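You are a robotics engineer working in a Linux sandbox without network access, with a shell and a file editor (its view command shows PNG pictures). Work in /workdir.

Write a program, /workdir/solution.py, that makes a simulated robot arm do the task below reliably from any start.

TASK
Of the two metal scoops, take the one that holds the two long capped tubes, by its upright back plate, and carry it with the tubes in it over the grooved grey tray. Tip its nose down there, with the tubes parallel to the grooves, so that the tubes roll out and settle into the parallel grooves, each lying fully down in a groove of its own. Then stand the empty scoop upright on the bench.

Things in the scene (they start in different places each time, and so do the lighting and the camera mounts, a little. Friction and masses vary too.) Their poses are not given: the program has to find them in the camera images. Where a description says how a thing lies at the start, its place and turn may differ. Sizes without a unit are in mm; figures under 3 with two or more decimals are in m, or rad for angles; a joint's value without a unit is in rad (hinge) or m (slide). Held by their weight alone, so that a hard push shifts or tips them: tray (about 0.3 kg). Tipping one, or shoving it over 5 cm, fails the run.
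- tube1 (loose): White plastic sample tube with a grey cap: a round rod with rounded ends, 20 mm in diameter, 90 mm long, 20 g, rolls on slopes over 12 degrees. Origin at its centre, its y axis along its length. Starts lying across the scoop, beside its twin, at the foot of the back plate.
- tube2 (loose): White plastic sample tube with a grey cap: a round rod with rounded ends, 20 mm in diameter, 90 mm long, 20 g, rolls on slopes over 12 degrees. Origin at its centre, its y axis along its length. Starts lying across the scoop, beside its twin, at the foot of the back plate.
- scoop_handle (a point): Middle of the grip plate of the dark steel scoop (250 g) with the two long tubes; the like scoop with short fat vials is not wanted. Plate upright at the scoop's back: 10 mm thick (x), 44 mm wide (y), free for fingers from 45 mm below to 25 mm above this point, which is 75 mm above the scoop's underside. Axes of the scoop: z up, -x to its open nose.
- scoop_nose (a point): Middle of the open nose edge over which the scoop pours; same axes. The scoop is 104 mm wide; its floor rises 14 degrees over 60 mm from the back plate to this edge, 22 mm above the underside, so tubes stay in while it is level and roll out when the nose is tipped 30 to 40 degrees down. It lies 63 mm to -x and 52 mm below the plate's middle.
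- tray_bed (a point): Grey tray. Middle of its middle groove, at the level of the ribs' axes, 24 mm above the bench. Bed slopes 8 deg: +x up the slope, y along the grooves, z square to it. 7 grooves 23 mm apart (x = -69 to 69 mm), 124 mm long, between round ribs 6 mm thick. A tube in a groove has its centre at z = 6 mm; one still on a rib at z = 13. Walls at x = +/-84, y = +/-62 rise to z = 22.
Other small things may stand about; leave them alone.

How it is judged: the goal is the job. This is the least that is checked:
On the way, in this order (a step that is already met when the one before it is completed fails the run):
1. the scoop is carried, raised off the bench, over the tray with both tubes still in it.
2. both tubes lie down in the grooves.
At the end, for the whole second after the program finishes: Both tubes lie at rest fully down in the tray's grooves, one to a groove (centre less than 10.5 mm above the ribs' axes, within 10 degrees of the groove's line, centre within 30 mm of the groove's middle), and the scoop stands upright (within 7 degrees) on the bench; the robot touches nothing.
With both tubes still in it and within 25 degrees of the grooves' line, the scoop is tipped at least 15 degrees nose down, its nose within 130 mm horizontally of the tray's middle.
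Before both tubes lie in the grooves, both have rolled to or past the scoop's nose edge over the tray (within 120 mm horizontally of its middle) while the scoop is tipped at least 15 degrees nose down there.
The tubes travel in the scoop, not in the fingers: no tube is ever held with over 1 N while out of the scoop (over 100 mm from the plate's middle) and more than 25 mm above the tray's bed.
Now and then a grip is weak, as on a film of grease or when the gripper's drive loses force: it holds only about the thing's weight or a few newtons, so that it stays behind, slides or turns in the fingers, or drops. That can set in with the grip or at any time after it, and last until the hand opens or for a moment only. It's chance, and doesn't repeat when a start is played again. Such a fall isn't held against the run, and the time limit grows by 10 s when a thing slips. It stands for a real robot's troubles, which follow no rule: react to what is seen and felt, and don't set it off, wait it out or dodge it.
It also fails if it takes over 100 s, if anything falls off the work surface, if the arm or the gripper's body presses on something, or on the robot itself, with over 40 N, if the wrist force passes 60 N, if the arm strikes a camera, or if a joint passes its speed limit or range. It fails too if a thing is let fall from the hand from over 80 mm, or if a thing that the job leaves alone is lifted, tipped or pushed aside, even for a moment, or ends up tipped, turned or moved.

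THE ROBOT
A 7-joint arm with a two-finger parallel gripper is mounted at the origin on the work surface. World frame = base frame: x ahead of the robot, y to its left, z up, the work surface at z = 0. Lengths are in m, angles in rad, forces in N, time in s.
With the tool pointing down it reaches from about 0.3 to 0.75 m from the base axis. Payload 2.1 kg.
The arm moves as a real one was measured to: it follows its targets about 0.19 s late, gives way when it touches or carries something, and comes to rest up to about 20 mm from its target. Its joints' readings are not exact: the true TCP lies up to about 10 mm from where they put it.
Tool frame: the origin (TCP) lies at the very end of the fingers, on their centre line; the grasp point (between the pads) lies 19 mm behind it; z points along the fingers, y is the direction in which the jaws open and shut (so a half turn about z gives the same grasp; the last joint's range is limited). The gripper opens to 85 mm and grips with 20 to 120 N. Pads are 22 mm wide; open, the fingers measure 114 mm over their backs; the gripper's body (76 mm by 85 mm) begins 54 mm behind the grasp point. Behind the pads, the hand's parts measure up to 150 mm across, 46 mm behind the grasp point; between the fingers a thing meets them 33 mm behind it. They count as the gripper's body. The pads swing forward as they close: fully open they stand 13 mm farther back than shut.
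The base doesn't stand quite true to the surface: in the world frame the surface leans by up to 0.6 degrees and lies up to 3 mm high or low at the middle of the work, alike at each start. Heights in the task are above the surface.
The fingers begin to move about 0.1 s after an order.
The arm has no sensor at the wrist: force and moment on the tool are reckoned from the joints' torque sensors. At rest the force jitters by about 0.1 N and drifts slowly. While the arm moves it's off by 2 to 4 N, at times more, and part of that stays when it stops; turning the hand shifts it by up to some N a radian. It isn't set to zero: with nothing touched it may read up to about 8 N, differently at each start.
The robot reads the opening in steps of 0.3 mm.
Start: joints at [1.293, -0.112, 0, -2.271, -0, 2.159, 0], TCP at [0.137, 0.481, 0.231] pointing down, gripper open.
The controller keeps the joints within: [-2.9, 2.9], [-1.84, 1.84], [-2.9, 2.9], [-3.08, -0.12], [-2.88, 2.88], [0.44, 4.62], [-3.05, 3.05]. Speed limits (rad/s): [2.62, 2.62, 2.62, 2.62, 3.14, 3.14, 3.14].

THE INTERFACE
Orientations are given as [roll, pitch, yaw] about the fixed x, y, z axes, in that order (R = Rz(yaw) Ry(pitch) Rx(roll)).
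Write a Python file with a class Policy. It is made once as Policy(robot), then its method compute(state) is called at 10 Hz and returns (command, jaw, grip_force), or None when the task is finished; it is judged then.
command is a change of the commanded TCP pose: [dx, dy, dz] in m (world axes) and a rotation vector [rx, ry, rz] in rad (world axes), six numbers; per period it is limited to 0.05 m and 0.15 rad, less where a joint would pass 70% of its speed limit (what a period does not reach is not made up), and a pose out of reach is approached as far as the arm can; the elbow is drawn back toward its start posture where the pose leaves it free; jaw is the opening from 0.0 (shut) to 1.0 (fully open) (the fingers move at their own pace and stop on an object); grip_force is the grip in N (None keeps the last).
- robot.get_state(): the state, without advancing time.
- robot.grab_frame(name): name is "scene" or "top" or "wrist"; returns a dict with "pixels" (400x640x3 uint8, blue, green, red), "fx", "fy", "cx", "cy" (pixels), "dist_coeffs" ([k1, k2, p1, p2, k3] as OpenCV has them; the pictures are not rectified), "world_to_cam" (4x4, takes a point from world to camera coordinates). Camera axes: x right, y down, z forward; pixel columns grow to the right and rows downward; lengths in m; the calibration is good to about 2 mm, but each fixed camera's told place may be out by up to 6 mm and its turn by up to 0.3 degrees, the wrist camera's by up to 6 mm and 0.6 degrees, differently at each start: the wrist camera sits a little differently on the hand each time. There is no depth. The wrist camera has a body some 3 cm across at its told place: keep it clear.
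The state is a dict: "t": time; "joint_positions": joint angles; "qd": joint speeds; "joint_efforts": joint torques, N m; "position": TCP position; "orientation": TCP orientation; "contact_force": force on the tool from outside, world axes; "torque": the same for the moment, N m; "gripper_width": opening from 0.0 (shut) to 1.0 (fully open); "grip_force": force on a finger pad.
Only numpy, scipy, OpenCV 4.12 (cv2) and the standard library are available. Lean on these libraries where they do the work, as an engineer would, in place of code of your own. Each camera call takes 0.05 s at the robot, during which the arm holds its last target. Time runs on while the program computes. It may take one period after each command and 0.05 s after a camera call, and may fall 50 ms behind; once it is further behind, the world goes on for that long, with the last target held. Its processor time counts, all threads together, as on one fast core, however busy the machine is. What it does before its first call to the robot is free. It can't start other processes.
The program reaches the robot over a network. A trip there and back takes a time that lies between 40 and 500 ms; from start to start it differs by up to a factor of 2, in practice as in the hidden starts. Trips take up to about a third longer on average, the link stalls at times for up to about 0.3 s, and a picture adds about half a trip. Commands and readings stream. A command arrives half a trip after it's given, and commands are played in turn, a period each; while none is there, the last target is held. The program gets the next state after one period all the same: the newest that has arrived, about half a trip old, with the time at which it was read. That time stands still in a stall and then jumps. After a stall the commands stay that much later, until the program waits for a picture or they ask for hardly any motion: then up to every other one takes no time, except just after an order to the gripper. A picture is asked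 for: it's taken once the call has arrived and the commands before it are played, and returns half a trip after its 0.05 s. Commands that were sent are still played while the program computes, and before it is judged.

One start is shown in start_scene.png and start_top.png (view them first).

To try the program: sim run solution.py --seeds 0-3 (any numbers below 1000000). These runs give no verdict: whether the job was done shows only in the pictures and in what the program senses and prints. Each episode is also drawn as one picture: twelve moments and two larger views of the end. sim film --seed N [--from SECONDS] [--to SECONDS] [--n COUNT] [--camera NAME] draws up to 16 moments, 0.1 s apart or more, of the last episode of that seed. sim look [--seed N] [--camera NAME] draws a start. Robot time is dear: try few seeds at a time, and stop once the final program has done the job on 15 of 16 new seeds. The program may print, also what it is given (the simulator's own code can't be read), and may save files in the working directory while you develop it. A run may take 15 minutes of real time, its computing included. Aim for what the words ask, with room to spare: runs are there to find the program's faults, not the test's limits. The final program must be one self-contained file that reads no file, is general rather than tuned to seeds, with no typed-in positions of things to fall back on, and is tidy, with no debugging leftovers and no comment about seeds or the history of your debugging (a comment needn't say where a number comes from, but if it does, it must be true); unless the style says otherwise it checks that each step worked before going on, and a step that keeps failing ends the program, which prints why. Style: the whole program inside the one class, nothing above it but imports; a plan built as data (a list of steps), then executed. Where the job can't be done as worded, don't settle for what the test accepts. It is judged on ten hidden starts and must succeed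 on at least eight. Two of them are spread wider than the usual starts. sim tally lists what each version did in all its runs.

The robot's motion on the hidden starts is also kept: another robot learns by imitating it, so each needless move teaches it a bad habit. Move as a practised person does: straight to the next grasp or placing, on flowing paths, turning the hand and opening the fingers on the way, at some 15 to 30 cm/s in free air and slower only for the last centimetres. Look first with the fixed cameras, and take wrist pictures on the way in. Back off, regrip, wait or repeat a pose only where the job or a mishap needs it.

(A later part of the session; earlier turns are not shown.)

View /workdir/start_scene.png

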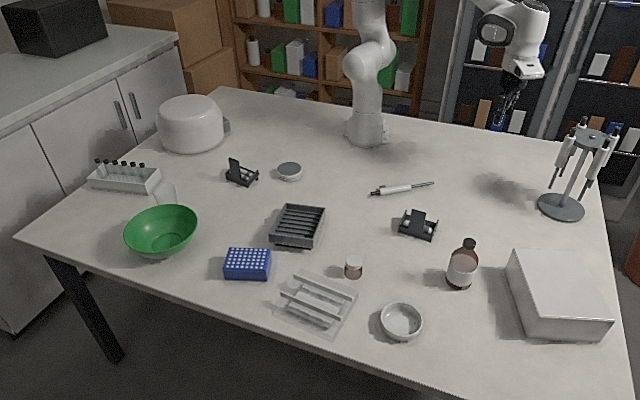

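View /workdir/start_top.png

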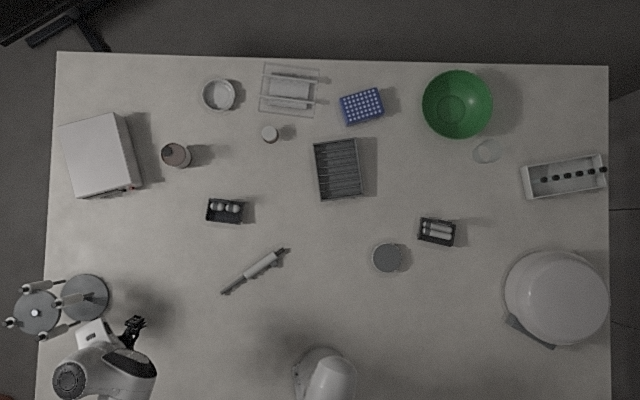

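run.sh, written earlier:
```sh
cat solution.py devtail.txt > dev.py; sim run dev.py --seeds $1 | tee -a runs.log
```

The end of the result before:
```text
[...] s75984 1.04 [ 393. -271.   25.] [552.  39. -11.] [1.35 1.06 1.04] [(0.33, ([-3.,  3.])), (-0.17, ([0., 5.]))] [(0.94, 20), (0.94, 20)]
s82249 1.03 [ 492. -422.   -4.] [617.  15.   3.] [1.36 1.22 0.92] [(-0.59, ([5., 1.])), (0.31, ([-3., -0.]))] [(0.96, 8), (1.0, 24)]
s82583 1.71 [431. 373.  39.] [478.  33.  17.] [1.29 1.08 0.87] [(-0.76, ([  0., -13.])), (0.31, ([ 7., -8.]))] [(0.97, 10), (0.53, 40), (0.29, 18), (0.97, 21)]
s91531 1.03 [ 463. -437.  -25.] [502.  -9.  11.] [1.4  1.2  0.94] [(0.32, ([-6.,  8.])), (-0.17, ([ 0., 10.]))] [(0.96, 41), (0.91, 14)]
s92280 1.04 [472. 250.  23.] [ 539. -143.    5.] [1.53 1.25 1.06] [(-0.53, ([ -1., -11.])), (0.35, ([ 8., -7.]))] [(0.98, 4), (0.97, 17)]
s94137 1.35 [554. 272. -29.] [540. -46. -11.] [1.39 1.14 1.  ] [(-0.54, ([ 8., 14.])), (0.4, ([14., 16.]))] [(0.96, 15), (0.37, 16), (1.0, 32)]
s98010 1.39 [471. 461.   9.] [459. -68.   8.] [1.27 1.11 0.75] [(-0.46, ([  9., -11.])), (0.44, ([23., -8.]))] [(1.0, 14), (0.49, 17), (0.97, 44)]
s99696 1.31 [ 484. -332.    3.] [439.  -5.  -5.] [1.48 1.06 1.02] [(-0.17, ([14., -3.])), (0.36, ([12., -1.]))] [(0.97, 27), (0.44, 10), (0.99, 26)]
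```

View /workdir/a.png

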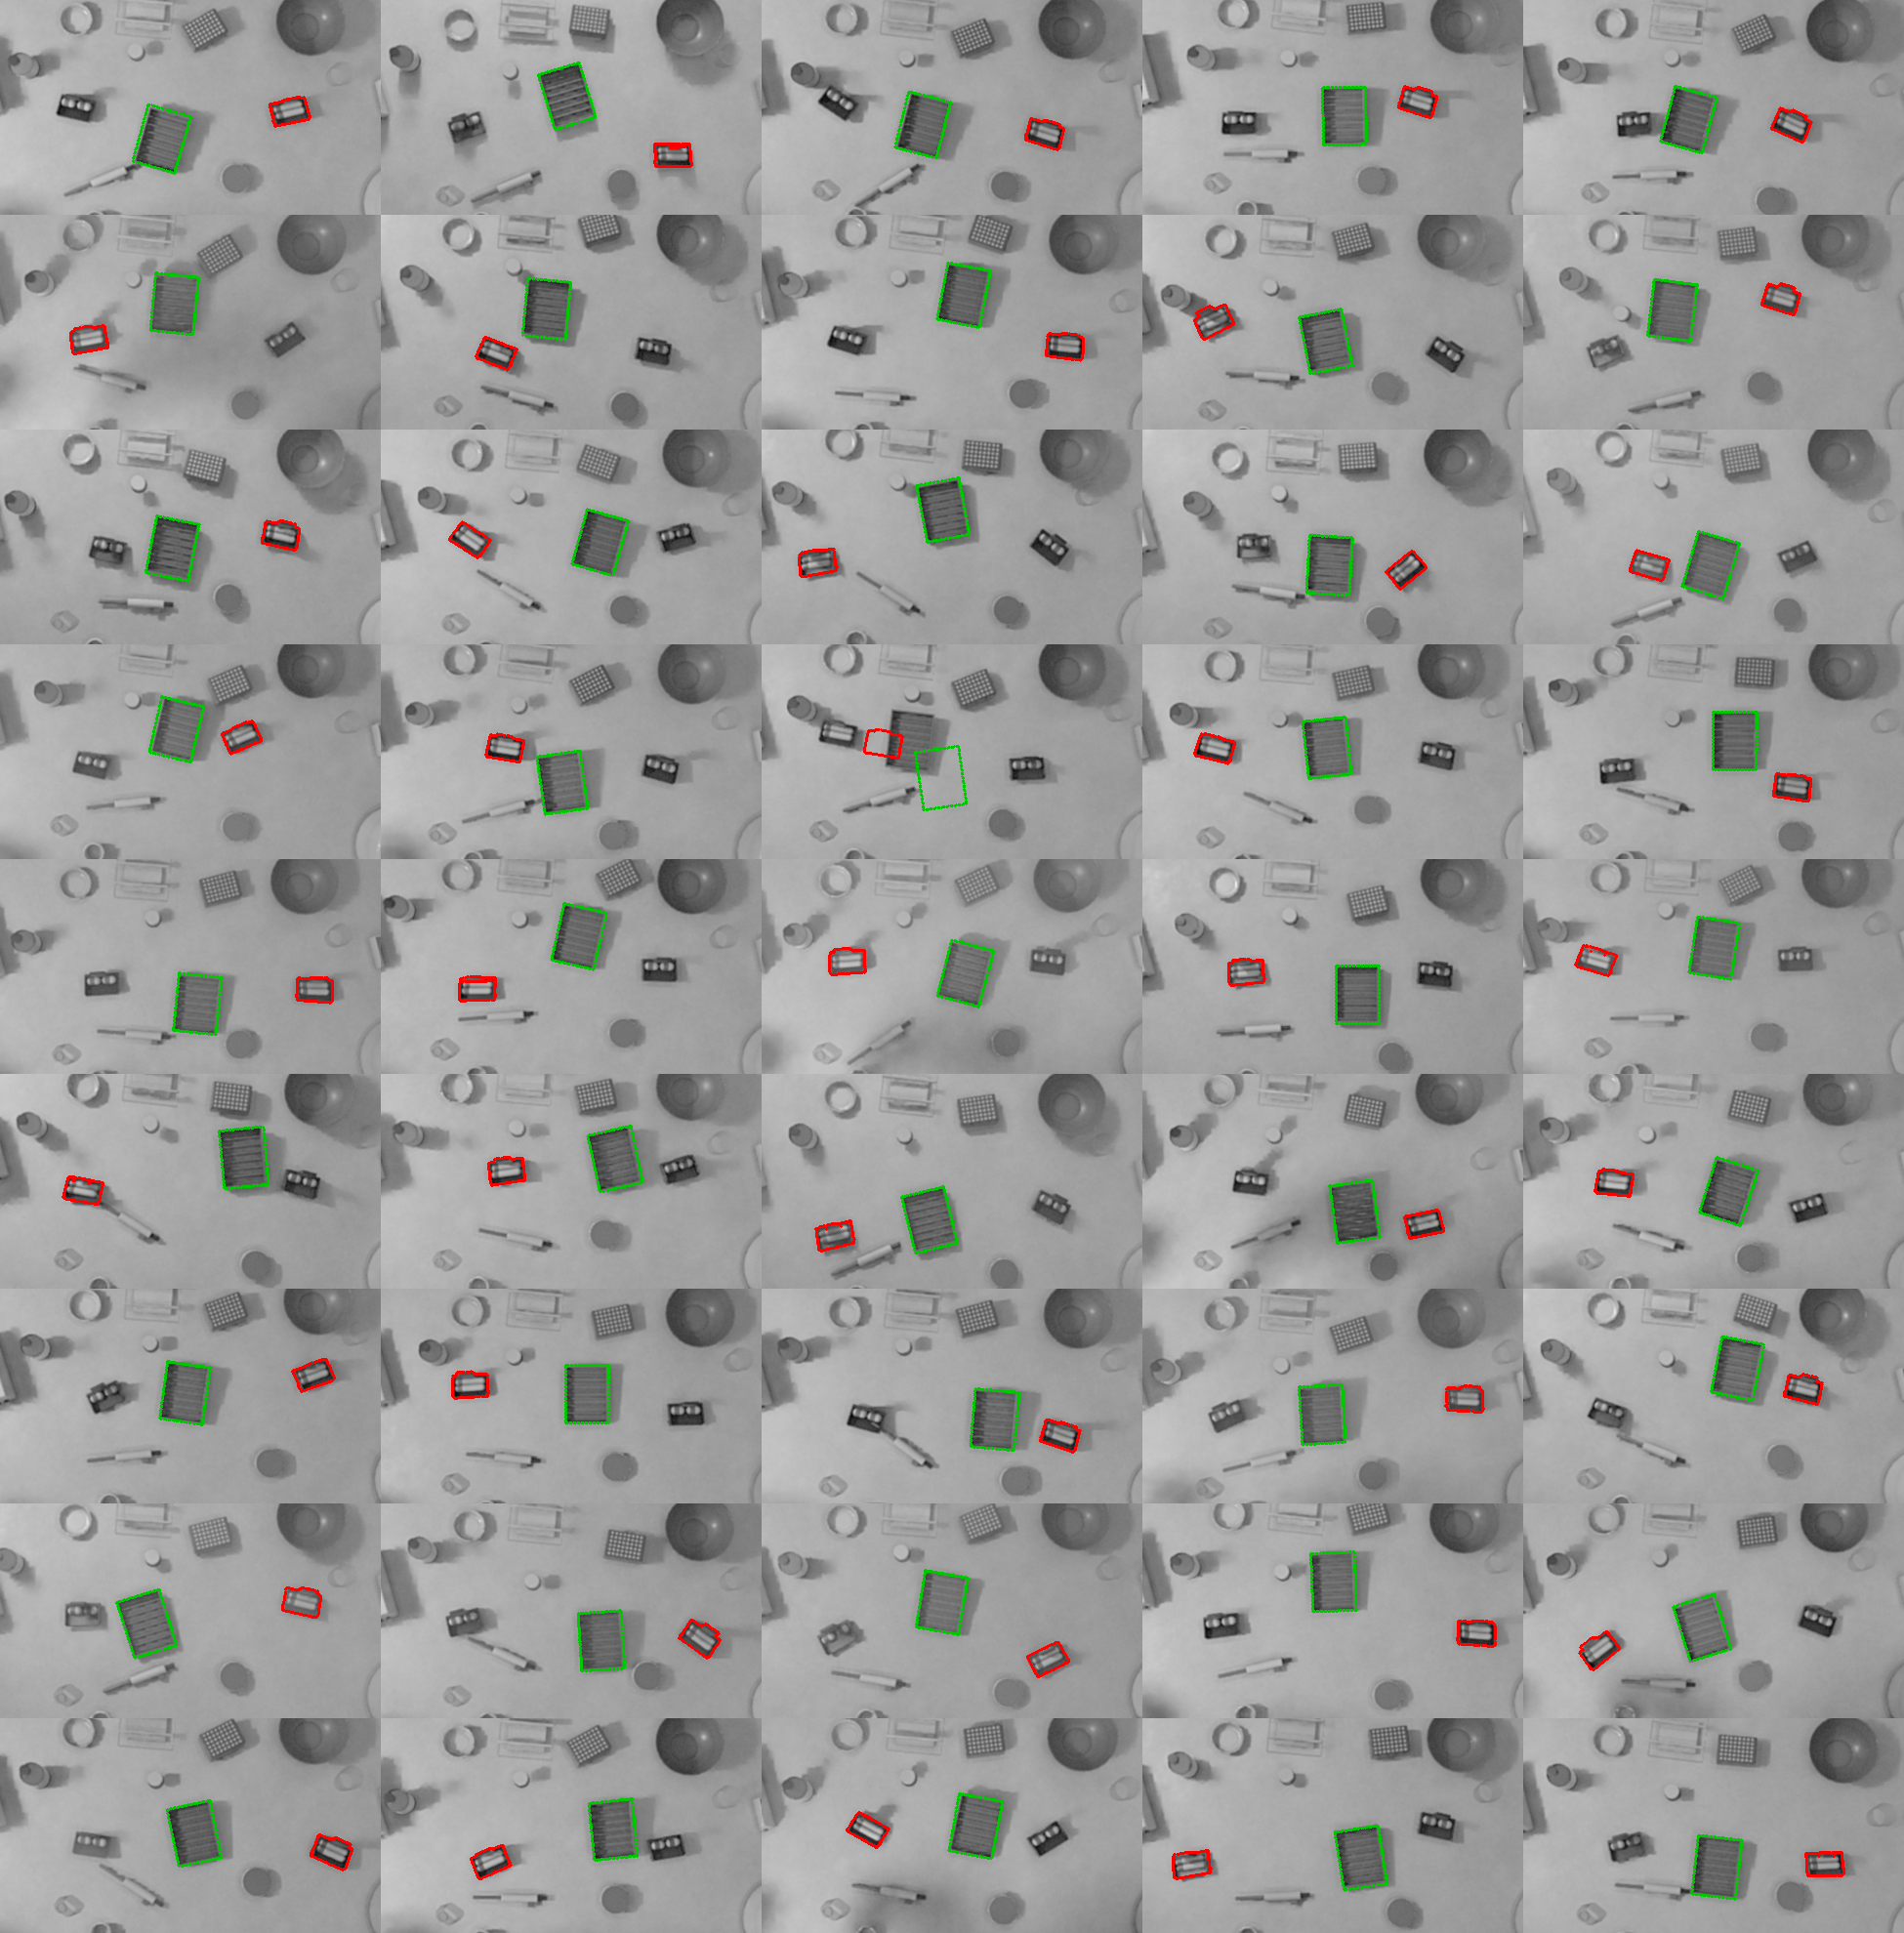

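```bash
cd /workdir && cat solution.py && cat run.sh devtail.txt
```

```bash
cd /workdir && cat t7.py an.py mk.py roll.py; ls d | wc -l; sim tally
```

```text
from collections import Counter, deque
from itertools import combinations, product

import cv2
import numpy as np
from scipy.interpolate import BPoly, CubicSpline
from scipy.spatial.transform import Rotation


class Policy:
    """Pours the two tubes from their scoop into the grooved tray and stands the scoop back.

    Poses are 4x4 matrices. The scoop's frame lies on its underside, below the plate's middle;
    the tray's frame is the bed's. A step is a generator of hand targets, one per period.
    """

    class Mishap(Exception):
        """A step's check failed. Arguments: the remedy's name and the reason."""

    PERIOD = 0.1
    REACH = (0.3, 0.75)
    CELL = 0.005
    FLAT = (0.01, 0.01, 1e-4, 1e-4, 1e-4, 0.1)  # how a thing standing on the bench may be out

    NOSE = np.array([-0.063, 0.0, 0.022])
    GRIP_POINT = np.array([0.0, 0.0, 0.081])
    TUBE_SEATS = np.array([[-0.015, 0.0, 0.0203], [-0.0344, 0.0, 0.0252]])
    TUBE_RIDGE = 0.12
    BED_HEIGHT, BED_SLOPE, GROOVE_PITCH = 0.024, np.radians(8), 0.023
    JAW_SPAN, PAD_DEPTH = 0.085, 0.019

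    OPEN, GRIP_FORCE = 0.55, 80.0
    LEAN = np.radians(18)
    STANDOFF = (0.02, 0.0, -0.075)
    CARRY_HEIGHT = 0.08
    MAX_TRIES = 4

    # The nose over the bed: x (m), z (m), tilt (deg). The tubes start to roll a little past the floor's
    # 14 degrees; the nose is drawn back as they leave, so that the second lands behind the first.
    HOVER = (-0.030, 0.066, 3)
    STROKE = [(0.7, -0.045, 0.044, 8), (1.3, -0.049, 0.031, 12.5), (1.5, -0.040, 0.029, 17), (1.7, -0.002, 0.029, 20.5),
              (1.9, 0.040, 0.036, 22.5), (2.1, 0.052, 0.047, 24), (2.4, 0.048, 0.064, 20), (3.0, 0.040, 0.088, 5)]

    def __init__(self, robot):
        self.robot = robot
        cv2.setNumThreads(1)
        self.plan = [self.survey, self.approach, self.grasp, self.lift, self.carry, self.pour,
                     self.stand, self.withdraw, self.check_job]
        # A remedy: the steps to take first, and the step of the plan to go on from.
        self.remedies = {
            "unseen": ([self.clear_view], self.survey),
            "lost": ([self.let_go], self.approach),
            "weak": ([self.stand], self.approach),
            "astray": ([], self.approach),
            "tray": ([], self.carry),
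        }

        ramp = np.radians(14)
        scoop = [((-5, 5), (-22, 22), (0, 100)), ((-5, 5), (-52, 52), (0, 24)), ((-54, -46), (-52, 52), (0, 16)),
                 ((-66.5, -7), (-52, 52), (2, 6), ramp),
                 ((-67, -7), (-52, -48), (2, 26), ramp), ((-67, -7), (48, 52), (2, 26), ramp)]
        wall_tops = [((-6, 48 * s, 28), (-58, 48 * s, 41), (0, -s, 0)) for s in (-1, 1)]
        tube_sides = [((-44.4, -34, 25.2), (-44.4, 34, 25.2), (-1, 0, 0)), ((-5.2, -34, 20.3), (-5.2, 34, 20.3), (1, 0, 0))]
        self.scoop_outline = self.solid(scoop, step=3)
        self.empty_shape = self.solid(scoop, wall_tops, step=3, doubt=0.4)
        self.loaded_shape = self.solid(scoop, wall_tops + tube_sides, step=3, doubt=0.4)
        walls = ((-88, 88), (-66, 66), (-9, 22))
        self.tray_outline = self.solid([walls, ((52, 62), (-52, 52), (-32, -9))])
        sides = [box for s in (-1, 1) for box in ((sorted((84 * s, 88 * s)), *walls[1:]),
                                                  (walls[0], sorted((62 * s, 66 * s)), walls[2]))]
        rim = [line for s in (-1, 1) for line in (((84 * s, -62, 22), (84 * s, 62, 22), (-s, 0, 0)),
                                                  ((-84, 62 * s, 22), (84, 62 * s, 22), (0, -s, 0)),
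                                                  ((-80, 62 * s, -5), (80, 62 * s, -5), (0, -s, 0)))]
        ribs = [((x + 3 * s, -50, 0), (x + 3 * s, 50, 0), (s, 0, 0)) for s in (-1, 1) for x in np.arange(-57.5, 58, 23)]
        self.rim_shape = self.solid(sides + [(*walls[:2], (-9, -5))], rim + ribs, doubt=0.6)
        self.pad_shape = self.solid(lines=[
            line for s in (-1, 1) for line in (((11, 42.5 * s, -36), (11, 42.5 * s, -16), (0, s, 0)),
                                               ((-7, 42.5 * s, -13), (8, 42.5 * s, -13), (0, s, 0)),
                                               ((-9, 43 * s, -13), (-9, 48 * s, -13), (1, 0, 0)))], step=1)

        self.state = self.start = self.target = self.sent = None
        self.history = deque(maxlen=20)
        self.offset, self.trim, self.lag = np.zeros(6), True, 0.6
        self.jaw = 1.0
        self.mount, self.hand_to_cam = np.eye(4), None
        self.scoop = self.home = self.held = self.tray = None
        self.fell, self.loaded, self.pours, self.tubes = False, True, 0, []
        self.steps = self.execute()

    def compute(self, state):
        self.state = state
        if self.start is None:
            self.start = self.target = self.sent = self.hand()
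        self.learn_offset()
        target = next(self.steps, None)
        if target is None:
            return None
        self.target = target
        command = self.between(self.sent, self.moved(target, -self.offset))
        command /= max(1.0, np.linalg.norm(command[:3]) / 0.045, np.linalg.norm(command[3:]) / 0.14)
        self.sent = self.moved(self.sent, command)
        self.history.append((self.state["t"], self.sent))
        return command, self.jaw, self.GRIP_FORCE

    def execute(self):
        todo, tries = deque(self.plan), Counter()
        while todo:
            step = todo.popleft()
            try:
                yield from step()
            except self.Mishap as mishap:
                remedy, reason = mishap.args
                tries[remedy] += 1
                print(f"{self.state['t']:.1f} s, {step.__name__}: {reason}")
                if remedy in self.remedies and tries[remedy] < self.MAX_TRIES:
                    first, resume = self.remedies[remedy]
                    todo = deque(first + self.plan[self.plan.index(resume):])
                else:
                    print(f"Giving up: {reason}")
                    todo = deque([self.stand, self.let_go] if self.held is not None and step != self.stand else [])
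                    self.remedies = {}

    # --------------------------------------------------------------------- steps

    def survey(self):
        """Find the scoop with the tubes and the tray with the fixed cameras."""
        top, scene = self.look("top"), self.look("scene")
        if self.hand_to_cam is None:
            self.calibrate_wrist()
        grid = np.stack(np.meshgrid(np.arange(0.15, 0.85, self.CELL), np.arange(-0.7, 0.7, self.CELL), [0.025],
                                    indexing="ij"), -1)[:, :, 0]
        radius = np.linalg.norm(grid[..., :2], axis=-1)
        free = (radius > self.REACH[0]) & (radius < self.REACH[1])
        maps = [self.sample(view["log"], self.project(view, grid)) for view in (top, scene)]
        dark = [np.clip(np.median(m[free]) - m, 0, 0.7) for m in maps]

        def darkest(size):
            """The place not tried yet that is darkest over a patch of this size, as both cameras see it."""
            patch = (round(size / self.CELL),) * 2
            depth = free * cv2.blur(dark[0], patch) * cv2.blur(dark[1], patch)
            place = grid.reshape(-1, 3)[depth.argmax()] * [1, 1, 0]
            free[np.linalg.norm(grid[..., :2] - place[:2], axis=-1) < 0.05 + size / 2] = False
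            return place

        trays = self.tray_options(top, scene, darkest(0.13))
        scoops = []
        for _ in range(5):
            if len(scoops) < 2:
                scoops += self.scoop_options(top, scene, darkest(0.06))
        scoop, tube = max(scoops, key=lambda item: item[1], default=(None, 0))
        if tube < self.TUBE_RIDGE:
            raise self.Mishap("unseen", "the fixed cameras don't show the scoop with the tubes")
        # Shadows blur which end of the tray is the high one: in doubt, take the way round that needs least turning.
        tray, fit = max(trays, key=lambda item: item[1] + 0.15 * item[0][:3, 0] @ scoop[:3, 0])
        self.dbg3=np.sort([float(f) for T,f in trays])[::-1][:3]
        if fit < 0.7:
            raise self.Mishap("unseen", "the fixed cameras don't show the tray")
        self.scoop, self.tray = scoop, tray
        yield from ()

    def approach(self):
        """Come in above the plate and measure the scoop with the wrist camera."""
        self.jaw, self.trim = self.OPEN, True
        goal = self.grip_pose() @ self.pose(self.STANDOFF)
        yield from self.glide(goal, [np.r_[goal[:2, 3], max(goal[2, 3], self.target[2, 3])]])
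        surveyed = self.scoop
        self.find_scoop()
        if self.home is None:
            # The top camera is out by much the same at the tray as at the scoop.
            self.tray[:2, 3] += 0.7 * (self.scoop - surveyed)[:2, 3]
            self.home = self.pose(self.scoop[:3, 3], yaw=self.heading(self.scoop))
            self.tray[2, 3] = self.home[2, 3] + self.BED_HEIGHT

    def grasp(self):
        goal = self.grip_pose()
        yield from self.glide(goal, [self.apply(goal, (0, 0, -0.035))], speed=0.15, creep=0.05)
        yield from self.wait(lambda: np.linalg.norm(self.between(self.hand(), goal)[:3]) < 0.007, 2.0)
        if np.linalg.norm(self.between(self.hand(), goal)[:3]) > 0.012:
            raise self.Mishap("lost", "the hand didn't get to the plate")
        self.jaw, self.trim = 0.0, False
        yield from self.wait(lambda: self.width() < 0.013, 2.0)
        yield self.target
        if not 0.006 < self.width() < 0.014:
            raise self.Mishap("lost", "the plate isn't between the fingers")
        # The pads square the plate and centre it between them.
        seen = np.linalg.inv(self.hand()) @ self.scoop
        self.held = np.linalg.inv(goal) @ self.scoop
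        self.held[[0, 2], 3] = seen[[0, 2], 3]

    def lift(self):
        scoop = self.target @ self.held
        height = max(self.home[2, 3] + self.CARRY_HEIGHT, scoop[2, 3] + 0.04)
        goal = self.holding(self.pose((*scoop[:2, 3], height), yaw=self.heading(scoop)))
        yield from self.guarded(self.glide(goal, speed=0.16))
        self.trim = True
        self.check_hold()

    def carry(self):
        """Bring the scoop over the tray and measure the tray past it."""
        if self.pours and not self.loaded:
            return
        goal = self.over_tray(*self.HOVER)
        yield from self.guarded(self.glide(goal, [np.r_[goal[:2, 3], max(goal[2, 3], self.target[2, 3])]], speed=0.22))
        self.find_tray(self.check_hold())

    def pour(self):
        if not self.loaded:
            return
        extra = 6 * self.pours
        self.pours += 1
        keys = [self.over_tray(x, z, tilt + extra * (tilt > 20)) for _, x, z, tilt in self.STROKE]
        yield from self.guarded(self.sweep(keys, [key[0] for key in self.STROKE]))
        view = self.check_hold()
        if self.loaded:
            raise self.Mishap("tray", "a tube is still in the scoop")
        self.find_tray(view)
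        self.tubes = self.find_tubes(view, self.tray)

    def stand(self):
        """Stand the scoop where it came from and open the fingers."""
        goal = self.holding(self.home)
        above = np.r_[goal[:2, 3], self.target[2, 3]]
        self.trim = True
        yield from self.guarded(self.glide(self.moved(goal, [0, 0, -0.003, 0, 0, 0]), [above] * 3, speed=0.24, creep=0.04))
        self.trim = False
        yield from self.wait(lambda: self.hand()[2, 3] < goal[2, 3] + 0.005, 1.0)
        self.scoop, self.held, self.jaw = self.home, None, self.OPEN
        yield from self.wait(lambda: False, 0.3)

    def withdraw(self):
        yield from self.glide(self.grip_pose() @ self.pose(self.STANDOFF), speed=0.18)
        self.find_scoop()
        if not self.standing():
            raise self.Mishap("astray", "the scoop doesn't stand upright on the bench")

    def check_job(self):
        print("tubes", np.round(np.array(self.tubes)*[1e3,1e3,57.3,1],2).tolist()); top=self.look("top"); T,q=self.fit(top,self.tray_outline,self.slide(top,self.tray_outline,self.tray,.024)[0],[0.01, 0.01, 1e-4, 1e-4, 1e-4, 0.01],(3,2)); print("top",q,np.round(np.array(self.find_tubes(top,T))*[1e3,1e3,57.3,1],2).tolist())
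        yield from ()

    def let_go(self):
        """Open the hand and rise clear of the plate."""
        self.jaw, self.held = self.OPEN, None
        yield from self.wait(lambda: False, 0.3)
        yield from self.glide(self.moved(self.target, [0, 0, 0.04, 0, 0, 0]), speed=0.15)

    def clear_view(self):
        """Go back to the start, out of the fixed cameras' way."""
        yield from self.glide(self.start, [np.r_[self.target[:2, 3], self.start[2, 3] + 0.03]] * 2)

    # ---------------------------------------------------------------- hand poses

    def grip_pose(self):
        """Jaws on the plate's faces. The hand leans sideways, which keeps the wrist from straightening as it tips."""
        lean = self.LEAN + np.clip(np.arcsin(self.scoop[2, 1]), -0.4, 0.05)
        return (self.scoop @ self.pose(self.GRIP_POINT, roll=-lean) @ self.pose(roll=np.pi, yaw=np.pi / 2)
                @ self.pose((0, 0, self.PAD_DEPTH)))

    def holding(self, scoop):
        return scoop @ np.linalg.inv(self.held)

    def over_tray(self, x, z, tilt):
        """The hand's pose that has the nose at (x, 0, z) on the bed and tipped down by tilt degrees."""
        return self.holding(self.tray @ self.pose((x, 0, z), pitch=self.BED_SLOPE - np.radians(tilt)) @ self.pose(-self.NOSE))

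    def standing(self):
        return self.scoop[2, 2] > np.cos(np.radians(5)) and abs(self.scoop[2, 3] - self.home[2, 3]) < 0.012

    # -------------------------------------------------------------------- motion

    def hand(self):
        return self.pose(self.state["position"], *self.state["orientation"])

    def width(self):
        return self.state["gripper_width"] * self.JAW_SPAN

    def learn_offset(self):
        """Track how far the arm sits from the commands it has had time to follow."""
        if len(self.history) < 8 or not self.trim:
            return
        hand, times = self.hand(), [t for t, _ in self.history]
        errors = np.array([self.between(T, hand) for _, T in self.history])
        ages = np.linspace(-0.14, 0.14, 15)
        errors = np.stack([np.interp(self.state["t"] - self.lag + ages, times, e) for e in errors.T], 1)
        scale = np.array([1, 1, 1, 0.15, 0.15, 0.15])
        speed = np.linalg.norm((errors[-1] - errors[0]) * scale) / np.ptp(ages)
        error = errors[np.linalg.norm((errors - self.offset) * scale, axis=1).argmin()]
        # Friction holds a resting arm off its target, and a fast arm cuts corners: learn little from either.
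        gain = np.interp(speed, [0.004, 0.02, 0.08, 0.25], [0.08, 0.2, 0.17, 0.05])
        self.offset = np.clip(self.offset + gain * (error - self.offset), -0.03 / scale, 0.03 / scale)

    def glide(self, goal, via=(), speed=0.28, creep=None):
        """Move along a Bezier curve, turning evenly and easing in and out; slow to creep for the last centimetres."""
< truncated lines 293-436 >
...lf, view):
        tray, score = self.search(view, self.rim_shape, self.tray, [0.016, 0.016, 0.009, 0, 0, 0.025], [27, 23, 11, 1, 1, 5])
        if score < 0.1:
            raise self.Mishap("tray", "the wrist camera doesn't show the tray")
        self.tray, _ = self.fit(view, self.rim_shape, tray, [0.002, 0.002, 0.002, 0.003, 0.003, 0.01], (2, 2))

    def find_tubes(self, view, tray):
        """Up to two tubes seen in the tray, as (x, y, turn from the grooves' line) on the bed."""
        cell = 0.0015
        xs, ys = np.arange(-64, 65) * cell, np.arange(-48, 49) * cell
        uv = self.project(view, self.apply(tray, np.stack(np.meshgrid(xs, ys, [0.007], indexing="ij"), -1)[:, :, 0]))
        slope = self.slopes(self.sample(view["log"], uv)) * self.in_sight(view, uv)
        u, v = np.mgrid[-34:35, -34:35] * cell
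        turns, scores = np.radians(np.arange(-40, 41, 4)), []
        for turn in turns:
            axis = np.array([-np.sin(turn), np.cos(turn)])
            along = u * axis[0] + v * axis[1]
            outward = np.array([u, v]) - axis[:, None, None] * np.clip(along, -0.035, 0.035)
            radius = np.linalg.norm(outward, axis=0) + 1e-9
            # The round ends weigh more: ribs and grooves have none.
            outline = np.exp(-((radius - 0.010) / 0.0015) ** 2) * np.where(np.abs(along) > 0.037, 2.5, 1)
            kernel = (-outward / radius * outline / outline.sum()).astype(np.float32)
            scores.append(sum(cv2.filter2D(g, -1, k, borderType=cv2.BORDER_CONSTANT) for g, k in zip(slope, kernel)))
        turn, score = turns[np.argmax(scores, 0)], np.max(scores, 0)
        score[np.abs(xs) > 0.075] = score[:, np.abs(ys) > 0.026] = 0
        tubes = []
        for _ in range(2):
            i, j = np.unravel_index(score.argmax(), score.shape)
            if score[i, j] > 0.0:
                tubes.append((xs[i], ys[j], turn[i, j], score[i, j]))
            score[np.abs(xs - xs[i]) < 0.016] = 0
        return tubes

    # ------------------------------------------------------------------ geometry

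    @staticmethod
    def pose(xyz=(0, 0, 0), roll=0.0, pitch=0.0, yaw=0.0):
        T = np.eye(4)
        T[:3, :3] = Rotation.from_euler("xyz", [roll, pitch, yaw]).as_matrix()
        T[:3, 3] = xyz
        return T

    @staticmethod
    def apply(T, points):
        return np.asarray(points) @ T[:3, :3].T + T[:3, 3]

    @staticmethod
    def heading(T):
        return np.arctan2(T[1, 0], T[0, 0])

    @staticmethod
    def between(A, B):
        """Shift and rotation vector, in world axes, that take pose A to pose B."""
        return np.r_[B[:3, 3] - A[:3, 3], Rotation.from_matrix(B[:3, :3] @ A[:3, :3].T).as_rotvec()]

    @staticmethod
    def moved(T, twist):
        out = np.eye(4)
        out[:3, :3] = Rotation.from_rotvec(twist[3:]).as_matrix() @ T[:3, :3]
        out[:3, 3] = T[:3, 3] + twist[:3]
        return out

    def solid(self, boxes=(), lines=(), step=4.0, doubt=-1.0):
        """A shape for the edge fitter, from sizes in mm.

        boxes: (x range, y range, z range[, pitch about the shape's origin]); they make a dark outline.
        lines: (end, end, direction to the side that is usually darker), for edges inside the outline.
        doubt: what an edge counts for when shadow or glare has swapped its dark and bright sides.
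        """
        segments, blocks = list(lines), []
        for box in boxes:
            R = self.pose(pitch=box[3] if len(box) > 3 else 0.0)[:3, :3]
            blocks.append((R, *np.array(box[:3], float).T / 1000))
            for a, b in combinations(product(*box[:3]), 2):
                if np.count_nonzero(np.subtract(a, b)) == 1:
                    segments.append((R @ a, R @ b, (0, 0, 0)))
        rows = []
        for index, (a, b, dark) in enumerate(segments):
            run = np.subtract(b, a)
            length = np.linalg.norm(run)
            count = max(1, int(length / step))
            rows += [np.r_[a + run * (i + 0.5) / count, run / length, dark, index * 100 + i // 6] for i in range(count)]
        rows = np.array(rows)
        return {"blocks": blocks, "points": rows[:, :3] / 1000, "along": rows[:, 3:6] / 1000, "dark": rows[:, 6:9],
                "piece": rows[:, 9], "doubt": doubt}

    # -------------------------------------------------------------------- vision

    def view(self, frame, mount=np.eye(4)):
        """A picture made ready for measuring; mount corrects the camera's told pose."""
        grey = cv2.GaussianBlur(cv2.cvtColor(frame["pixels"], cv2.COLOR_BGR2GRAY).astype(np.float32), (0, 0), 0.7)
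        return {"K": np.array([[frame["fx"], 0, frame["cx"]], [0, frame["fy"], frame["cy"]], [0, 0, 1]]),
                "dist": np.asarray(frame["dist_coeffs"], float),
                "to_cam": mount @ frame["world_to_cam"],
                "grey": grey,
                "log": np.log(grey + 25),
                "free": np.ones_like(grey)}

    def project(self, view, points):
        cam = self.apply(view["to_cam"], points)
        xy = cam[..., :2] / np.maximum(cam[..., 2:], 1e-3)
        r2 = np.minimum((xy ** 2).sum(-1, keepdims=True), 2.0)
        k1, k2, p1, p2, k3 = view["dist"]
        tangential = np.array([p2, p1])
        xy = xy * (1 + r2 * (k1 + r2 * (k2 + r2 * k3)) + 2 * xy @ tangential[:, None]) + r2 * tangential
        return xy * view["K"][[0, 1], [0, 1]] + view["K"][:2, 2]

    @staticmethod
    def sample(image, uv):
        maps = uv.reshape(-1, uv.shape[-2], 2).astype(np.float32)
        return cv2.remap(image, maps, None, cv2.INTER_LINEAR, borderMode=cv2.BORDER_REPLICATE).reshape(uv.shape[:-1])

    def blocked(self, view, points, shape, T, reach=1.0):
        """Which sight lines meet the shape at pose T within reach times the way to their point."""
        back = np.linalg.inv(T)
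        eye = self.apply(back, np.linalg.inv(view["to_cam"])[:3, 3])
        rays = self.apply(back, points) - eye
        hit = np.zeros(len(points), bool)
        for R, low, high in shape["blocks"]:
            start, ray = eye @ R, rays @ R + 1e-12
            a, b = (low - start) / ray, (high - start) / ray
            enter, leave = np.minimum(a, b).max(1), np.maximum(a, b).min(1)
            hit |= (enter < leave) & (leave > 0) & (enter < reach)
        return hit

    def screen(self, view, shape, T):
        """Mark the part of the picture that the shape at pose T hides."""
        for R, low, high in shape["blocks"]:
            corners = self.project(view, self.apply(T, np.array(list(product(*zip(low, high)))) @ R.T))
            hull = cv2.convexHull(np.clip(corners, -2000, 2000).round().astype(np.int32))
            cv2.fillConvexPoly(view["free"], hull, 0)
            cv2.polylines(view["free"], [hull], True, 0, 6)

    def in_sight(self, view, uv):
        return ((uv > 2) & (uv < np.array(view["free"].shape[::-1]) - 3)).all(-1) & (self.sample(view["free"], uv) > 0.9)

    def edges(self, view, shape, T, screened=True):
        """The shape's visible edge points in the world, their image normals (dark to bright) and their pieces."""
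        points = self.apply(T, shape["points"])
        sight = points - np.linalg.inv(view["to_cam"])[:3, 3]
        across = np.cross(shape["along"] @ T[:3, :3].T, sight)
        across *= 0.0007 / (np.linalg.norm(across, axis=1, keepdims=True) + 1e-12)
        left, right = (self.blocked(view, points + s * across, shape, T, np.inf) for s in (1, -1))
        side = np.where(shape["dark"].any(1), -np.sign((across * (shape["dark"] @ T[:3, :3].T)).sum(1)),
                        right.astype(float) - left)
        keep = (side != 0) & ~self.blocked(view, points, shape, T, 0.99)
        if screened:
            keep &= self.in_sight(view, self.project(view, points))
        points, across = points[keep], across[keep] * side[keep, None]
        uv = self.project(view, points)
        run = self.project(view, points + shape["along"][keep] @ T[:3, :3].T) - uv
        normal = run[:, ::-1] * [1, -1] / (np.linalg.norm(run, axis=1, keepdims=True) + 1e-9)
        normal *= np.sign((normal * (self.project(view, points + across) - uv)).sum(1, keepdims=True))
        return points, normal, shape["piece"][keep]

    def contrast(self, view, shape, uv, normal, gap):
        """How clearly the picture steps from dark to bright at uv: up to 1."""
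        rise = self.sample(view["log"], uv + gap * normal) - self.sample(view["log"], uv - gap * normal)
        rise = np.tanh(rise / 0.2)
        return np.where(rise > 0, rise, -shape["doubt"] * rise)

    def support(self, view, shape, T, gap=1.2):
        points, normal, _ = self.edges(view, shape, T)
        if len(points) < 12:
            return 0.0
        return self.contrast(view, shape, self.project(view, points), normal, gap).mean()

    def slide(self, view, shape, T, span, step=0.002):
        """T shifted level, by up to span, to where the shape's edges match the picture best, and that match."""
        points, normal, _ = self.edges(view, shape, T)
        if len(points) < 12:
            return T, 0.0
        grid = np.arange(-span, span + 1e-6, step)
        shifts = np.array(list(product(grid, grid, [0.0])))
        pixels = step * view["K"][0, 0] / self.apply(view["to_cam"], T[:3, 3])[2]
        uv = self.project(view, points[::2] + shifts[:, None])
        score = self.contrast(view, shape, uv, normal[::2], max(1.2, 0.8 * pixels)).mean(1)
        return self.moved(T, np.r_[shifts[score.argmax()], 0, 0, 0]), score.max()

    def jacobian(self, view, points, normal, T):
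        """Pixels that each edge point moves along its normal per shift and turn of the pose T."""
        uv = self.project(view, points)
        pull = np.stack([((self.project(view, points + d) - uv) * normal).sum(1) for d in np.eye(3) * 1e-4], 1) / 1e-4
        return np.hstack([pull, np.cross(points - T[:3, 3], pull)])

    def search(self, view, shape, T, spans, counts):
        """The best pose on a grid of shifts and turns of T in its own axes, and its score.

        Contrast is averaged along each piece of an edge first, so that faint edges count like strong ones.
        """
        points, normal, piece = self.edges(view, shape, T, screened=False)
        if len(points) < 12:
            return T, 0.0
        members = (np.unique(piece)[:, None] == piece).astype(np.float32)
        size = members.sum(1)
        probes = self.project(view, points)[:, None] + np.linspace(-64, 64, 257)[:, None] * normal[:, None]
        profile, free = self.sample(view["log"], probes), self.in_sight(view, probes[:, 2:-2])
        seen = members @ free
        rise = np.tanh(members @ (free * (profile[:, 4:] - profile[:, :-4])) / np.maximum(seen, 1) / 0.08)
        rise = np.where(rise > 0, rise, -shape["doubt"] * rise)
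        # A hidden stretch speaks neither for a pose nor against it.
        rise = cv2.GaussianBlur((rise - 0.4) * seen / max(seen[:, 126].sum(), 12), (5, 1), 1.0)
        grid = np.stack(np.meshgrid(*(np.linspace(-1, 1, n) * (n > 1) for n in counts)), -1).reshape(-1, 6)
        twists = grid * spans @ np.kron(np.eye(2), T[:3, :3].T)
        score = -0.03 * (grid ** 2).sum(1)
        for J, row in zip(members @ self.jacobian(view, points, normal, T) / size[:, None], rise):
            score += row.take((twists @ (2 * J) + 126.5).astype(int), mode="clip")
        return self.moved(T, twists[score.argmax()]), score.max()

    def fit(self, view, shape, T, spread, ranges=(6, 4, 3, 2, 2)):
        """Pose that lays the shape's edges on the picture's, and its support.

        spread: how far the start T may be out along and about its level axes (ahead, left, up).
        ranges: how many pixels to each side an edge is sought in each round.
        """
        axes = np.kron(np.eye(2), self.pose(yaw=self.heading(T))[:3, :3])
        start, prior = T, axes @ np.diag(1 / np.square(spread)) @ axes.T
        for reach in ranges:
            points, normal, _ = self.edges(view, shape, T)
            if len(points) < 12:
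                return T, 0.0
            uv = self.project(view, points)
            offsets = np.linspace(-reach, reach, 25)
            probes = uv[:, None] + offsets[:, None] * normal[:, None]
            rise = (self.sample(view["grey"], probes + 0.8 * normal[:, None])
                    - self.sample(view["grey"], probes - 0.8 * normal[:, None]))
            rise = np.where(rise > 0, rise, -shape["doubt"] * rise)
            miss = offsets[(rise * (1 - 0.3 * (offsets / reach) ** 2)).argmax(1)]
            clear = np.maximum(self.contrast(view, shape, uv + miss[:, None] * normal, normal, 1.2), 0) ** 2
            J = self.jacobian(view, points, normal, T)
            delta = np.zeros(6)
            for _ in range(4):
                weight = 0.2 * clear / (1 + ((miss - J @ delta) / (0.4 + 0.3 * reach)) ** 2) ** 2
                delta = np.linalg.solve((J.T * weight) @ J + prior,
                                        (J.T * weight) @ miss - prior @ self.between(start, T))
            T = self.moved(T, delta)
        return T, self.support(view, shape, T)

    def slopes(self, image):
        """The image's gradient, flattened so that a strong edge counts little more than a clear one."""
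        slope = np.array(np.gradient(cv2.GaussianBlur(image, (0, 0), 0.8)))
        return slope / (np.linalg.norm(slope, axis=0) + 0.04)
cat solution.py devtail.txt > dev.py; sim run dev.py --seeds $1 | tee -a runs.log

import pickle, time, hashlib
Base = Policy
class Policy(Base):
    def __init__(s, robot):
        s.L=[]; s.F=[]; s.fits=[]; s.id=None
        class R:
            def get_state(_): return robot.get_state()
            def grab_frame(_, n):
                f=robot.grab_frame(n); s.F.append((n,len(s.L),f)); return f
        Base.__init__(s,R())
    def fit(s,view,shape,T,*a,**k):
        r=Base.fit(s,view,shape,T,*a,**k)
        name=[k for k,v in vars(s).items() if v is shape]
        s.fits.append((view.get('fi'),name[0] if name else '?',T,r[0],r[1],view['to_cam'],view.get('hand')))
        return r
    def load(s,view,T):
        r=Base.load(s,view,T); print('load',np.round(r,2),np.round(T[:3,3],3)); return r
    def look(s,*a,**k):
        v=Base.look(s,*a,**k); v['fi']=len(s.F)-1; s.F[-1][2]['view']={k:v.get(k) for k in('to_cam','hand','screens')}; return v
    def compute(s,st):
        try: r=Base.compute(s,st)
        except Exception:
            import traceback; print(traceback.format_exc()); r=None
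        g=s.steps.gi_yieldfrom; names=[]
        while g is not None and hasattr(g,'gi_code'): names.append(g.gi_code.co_name); g=g.gi_yieldfrom
        s.L.append(dict(st=s.state,target=s.target,sent=s.sent,off=s.offset.copy(),jaw=s.jaw,step='/'.join(names),lag=s.lag,held=getattr(s,'held',None),tray=getattr(s,'tray',None)))
        if r is None:
            i='%05d'%(int(abs(s.F[0][2]['world_to_cam'][0,3])*1e9)%100000)
            pickle.dump((s.L,s.F,s.fits),open(f'd/r{i}.pkl','wb')); print('LOG',i)
        return r
```

```text
from an import *
import glob
ims=[];seen=set();data=[]
for p in sorted(glob.glob('d/p*.pkl'))+sorted(glob.glob('d/r*.pkl'))+sorted(glob.glob('d/s*.pkl')):
    d=pickle.load(open(p,'rb'));fr={'top':d['top'],'scene':d['scene']} if isinstance(d,dict) else {'top':d[1][0][2],'scene':d[1][1][2]}
    key=round(fr['top']['world_to_cam'][0,3],7)
    if key in seen: continue
    seen.add(key);s.look=lambda n:s.view(fr[n]);s.hand_to_cam=1;s.dbg=[];s.dbg2=[];t=time.time();log=[]
    if 'rate' in sys.argv:
        s.fit=lambda *a:(lambda r:(log.append((a[1] is s.tray_outline,r[1])),r)[1])(Policy.fit(s,*a))
    try: list(s.survey());r=(show(s.scoop)[[0,1,5]].round(),show(s.tray)[[0,1,5]].round())
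    except s.Mishap as e:r=e
    print(p[2:8],'%.2f'%(time.time()-t),*r if isinstance(r,tuple) else (r,),s.dbg3,s.dbg,s.dbg2)
    ims.append(draw(s,s.view(fr['top']),[(s.scoop_outline,s.scoop),(s.tray_outline,s.tray)],box=1,size=(640,400))[80:300,130:520])
sheet(ims,5)
import sys,re
from mk import *
from solution import Policy
s=Policy(None)
def load(seed):
    t=open('runs.log').read(); i=re.findall(r'seed %d: .*?LOG (\d+)'%seed,t,re.S)[-1]
    return pickle.load(open(f'd/r{i}.pkl','rb'))
def getview(L,F,fits,fi,scoop=False):
    n,k,f=F[fi];v=s.view(f);v['to_cam']=f['view']['to_cam'];v['hand']=f['view']['hand'];gap=L[min(k,len(L)-1)]['st']['gripper_width']*42.5
    s.screen(v,s.solid([box for q in (-1,1) for box in (((-12,12),sorted((gap*q,(gap+16)*q)),(-45,1)),((-15,15),sorted((gap*q,75*q)),(-110,-48)))],step=200),v['hand'])
    if scoop: s.screen(v,s.scoop_outline,max((x for x in fits if x[0]==fi and x[1]!='rim_shape'),key=lambda x:x[4])[3])
    return v
if __name__=='__main__':
  ims=[]
  for seed in map(int,sys.argv[2:]):
    L,F,fits=load(seed);print('seed',seed,'lag',L[-1]['lag'])
    if 't' in sys.argv[1]:
      np.set_printoptions(precision=1)
      for i,l in enumerate(L):
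        st=l['st'];H=s.pose(st['position'],*st['orientation']);k=np.r_[[1e3]*3,[57.3]*3]
        x=show(np.linalg.inv(l['tray'])@H@l['held']@s.pose(s.NOSE)) if l['held'] is not None and l['step'][:4] in('pour','carr') else s.between(l['target'],H)*k
        print(i,'%.2f'%st['t'],l['step'],x,(l['off']*k)[:3],st['contact_force'],'w%.1f g%.0f'%(st['gripper_width']*85,st['grip_force']),st['joint_positions'] if 'q' in sys.argv[1] else '')
    for fi,(n,k,f) in enumerate(F):
        if n!='wrist' or k==0: continue
        v=s.view(f);items=[]
        v=getview(L,F,fits,fi);best={}
        for x in fits:
            if x[0]==fi and (x[1] not in best or x[4]>best[x[1]][4]): best[x[1]]=x
        for j,name,T0,T,q,tc,hand in best.values():
            if j==fi:
                v['to_cam']=tc;items.append((getattr(s,name),T));print(' ',L[k-1]['step'],name,'%.2f'%q,show(T),'inhand',show(np.linalg.inv(hand)@T))
        ims.append(draw(s,v,items or [(s.pad_shape,np.eye(4))],box=1,size=(640,400) if len(sys.argv)<4 else (400,250)))
  if ims and 't' not in sys.argv[1]: sheet(ims,5 if len(ims)>6 else 3)
import pickle,cv2,numpy as np,time
from scipy.spatial.transform import Rotation
from itertools import product,combinations
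np.set_printoptions(precision=2,suppress=True,linewidth=200)

def draw(s,v,items,z=3,box=None,size=(420,420)):
    im=np.exp(v['log'])-25; im=cv2.cvtColor((np.clip(im/230,0,1)**.7*255).astype('u1'),cv2.COLOR_GRAY2BGR)
    uvs=[s.project(v,s.edges(v,sh,T)[0]) for sh,T in items]
    a=np.vstack(uvs)
    if len(a)==0:a=np.array([[0,0],[640,400.]])
    c=(a.min(0)+a.max(0))/2; z=min(np.array(size)/(np.ptp(a,axis=0)+24))
    if box: c=np.array([320,200]);z=size[0]/640
    M=np.array([[z,0,size[0]/2-z*c[0]],[0,z,size[1]/2-z*c[1]]])
    im=cv2.warpAffine(im,M,size,flags=cv2.INTER_CUBIC)
    for k,uv in enumerate(uvs):
        for p in uv@M[:,:2].T+M[:,2]: cv2.circle(im,(int(round(p[0])),int(round(p[1]))),1,[(0,0,255),(0,200,0),(255,0,0),(0,200,255)][k%4],-1)
    return im
def sheet(ims,n,name='a.png'):
    ims=ims+[ims[0]*0]*(-len(ims)%n)
    cv2.imwrite(name,np.vstack([np.hstack(ims[i:i+n]) for i in range(0,len(ims),n)]))
def show(T): return np.r_[T[:3,3]*1e3,np.degrees(Rotation.from_matrix(T[:3,:3]).as_euler('xyz'))]
import numpy as np
from scipy.interpolate import CubicSpline
from scipy.signal import lfilter
from scipy.optimize import differential_evolution
dt=.004
def lp(x,tau):
    a=np.exp(-dt/tau); return lfilter([1-a],[1,-a],x-x[0])+x[0]
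def sim(K,th,xl):
    K=np.array(K,float);t=np.arange(0,K[-1,0]+.4,dt);c=CubicSpline(K[:,0],K[:,1:],bc_type='clamped')(np.minimum(t,K[-1,0]))
    x=lp(lp(c[:,0],.07),.06+xl)/1e3;a=lp(lp(c[:,1],.07),.06)
    u=np.gradient(x,dt);ax=np.gradient(u,dt);acc=.69*(9.81*np.sin(np.radians(a-th))+ax)
    v=np.cumsum(acc)*dt;v-=np.minimum.accumulate(np.minimum(v,0));s=np.cumsum(v)*dt;out=[]
    for D in(.028,.048):
        if s[-1]<D: return None
        T=np.interp(D,s+1e-12*t,t);f=lambda y,d=0:np.interp(T+d,t,y);v0=f(v)
        c=min(1,(v0**2/.098+1.38)/2.38);v1=max(v0,np.sqrt(.098*c));tp=.01*np.arccos(c)/((v0+v1)/2);vz=v1*np.sqrt(1-c*c)
        tf=(-vz+np.sqrt(vz*vz+19.6*(.022+.01*c)))/9.8
        out.append((f(x)*1e3,f(a),v0,f(u),(f(x,tp)-.01*np.sqrt(1-c*c)-(v1*c-f(u,tp))*tf)*1e3))
    return out,np.abs(ax).max()
cases=[(th,xl) for th in(13.5,15,16.5) for xl in(.03,.1)]
def rep(K):
  for c in cases:
    o,a=sim(K,*c);print(c,[np.round(r,2).tolist() for r in o],'sep %.0f'%(o[1][4]-o[0][4]),round(a,2))
rep([(0,-30,3),(0.7,-45,8),(1.3,-49,12.5),(1.5,-40,17),(1.7,-2,20.5),(1.9,40,22.5),(2.1,52,24),(2.4,48,20)])
def mk(p): return [(0,-72,p[0])]+[(.2*(i+1),-72+np.sum(p[1:2+i]),p[7+i]) for i in range(6)]
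def cost(p):
    K=mk(p);J=[];pen=max(0,K[-1][1]-55)
    for c in cases:
        r=sim(K,*c)
        if r is None: return 1e3
        o,a=r;J.append(o[1][4]-o[0][4]);pen+=4*max(0,17.3+(c[0]-14.5)*(c[0]<14.5)*0-min(o[0][1],o[1][1]))+max(0,-48-o[0][4])+.15*max(0,o[1][0]-5)+8*max(0,a-.9)
    return -min(J)*.5-np.mean(J)*.5+pen+.03*np.sum(np.diff([k[2] for k in K],2)**2)
if __name__=='__main__':
  r=differential_evolution(cost,[(4,10)]+[(0,50)]*6+[(6,24)]*6,maxiter=120,popsize=8,seed=0,polish=False);K=mk(r.x);print(np.round(K,1),r.fun);rep(K)
54
version 1, probe.py: 8 runs, on seeds 0-7; peak wrist force 0 N, highest fall 0 mm, largest shift of a thing to be left alone 0 mm
version 2, probe2.py: 1 runs, on seeds 0; peak wrist force 4 N, highest fall 0 mm, largest shift of a thing to be left alone 0 mm
version 3, dev.py: 1 runs, on seeds 0; peak wrist force 6 N, highest fall 10 mm, largest shift of a thing to be left alone 0 mm
version 4, dev.py: 4 runs, on seeds 1-4; peak wrist force 8 N, highest fall 31 mm, largest shift of a thing to be left alone 0 mm
version 5, dev.py: 1 runs, on seeds 0; peak wrist force 4 N, highest fall 20 mm, largest shift of a thing to be left alone 0 mm
version 6, dev.py: 4 runs, on seeds 5-8; peak wrist force 5 N, highest fall 33 mm, largest shift of a thing to be left alone 0 mm
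version 7, dev.py: 8 runs, on seeds 9-16; peak wrist force 11 N, highest fall 30 mm, largest shift of a thing to be left alone 0 mm
version 8, probe3.py: 28 runs, on seeds 100-127; peak wrist force 0 N, highest fall 0 mm, largest shift of a thing to be left alone 0 mm
The program as it stands hasn't run.
```

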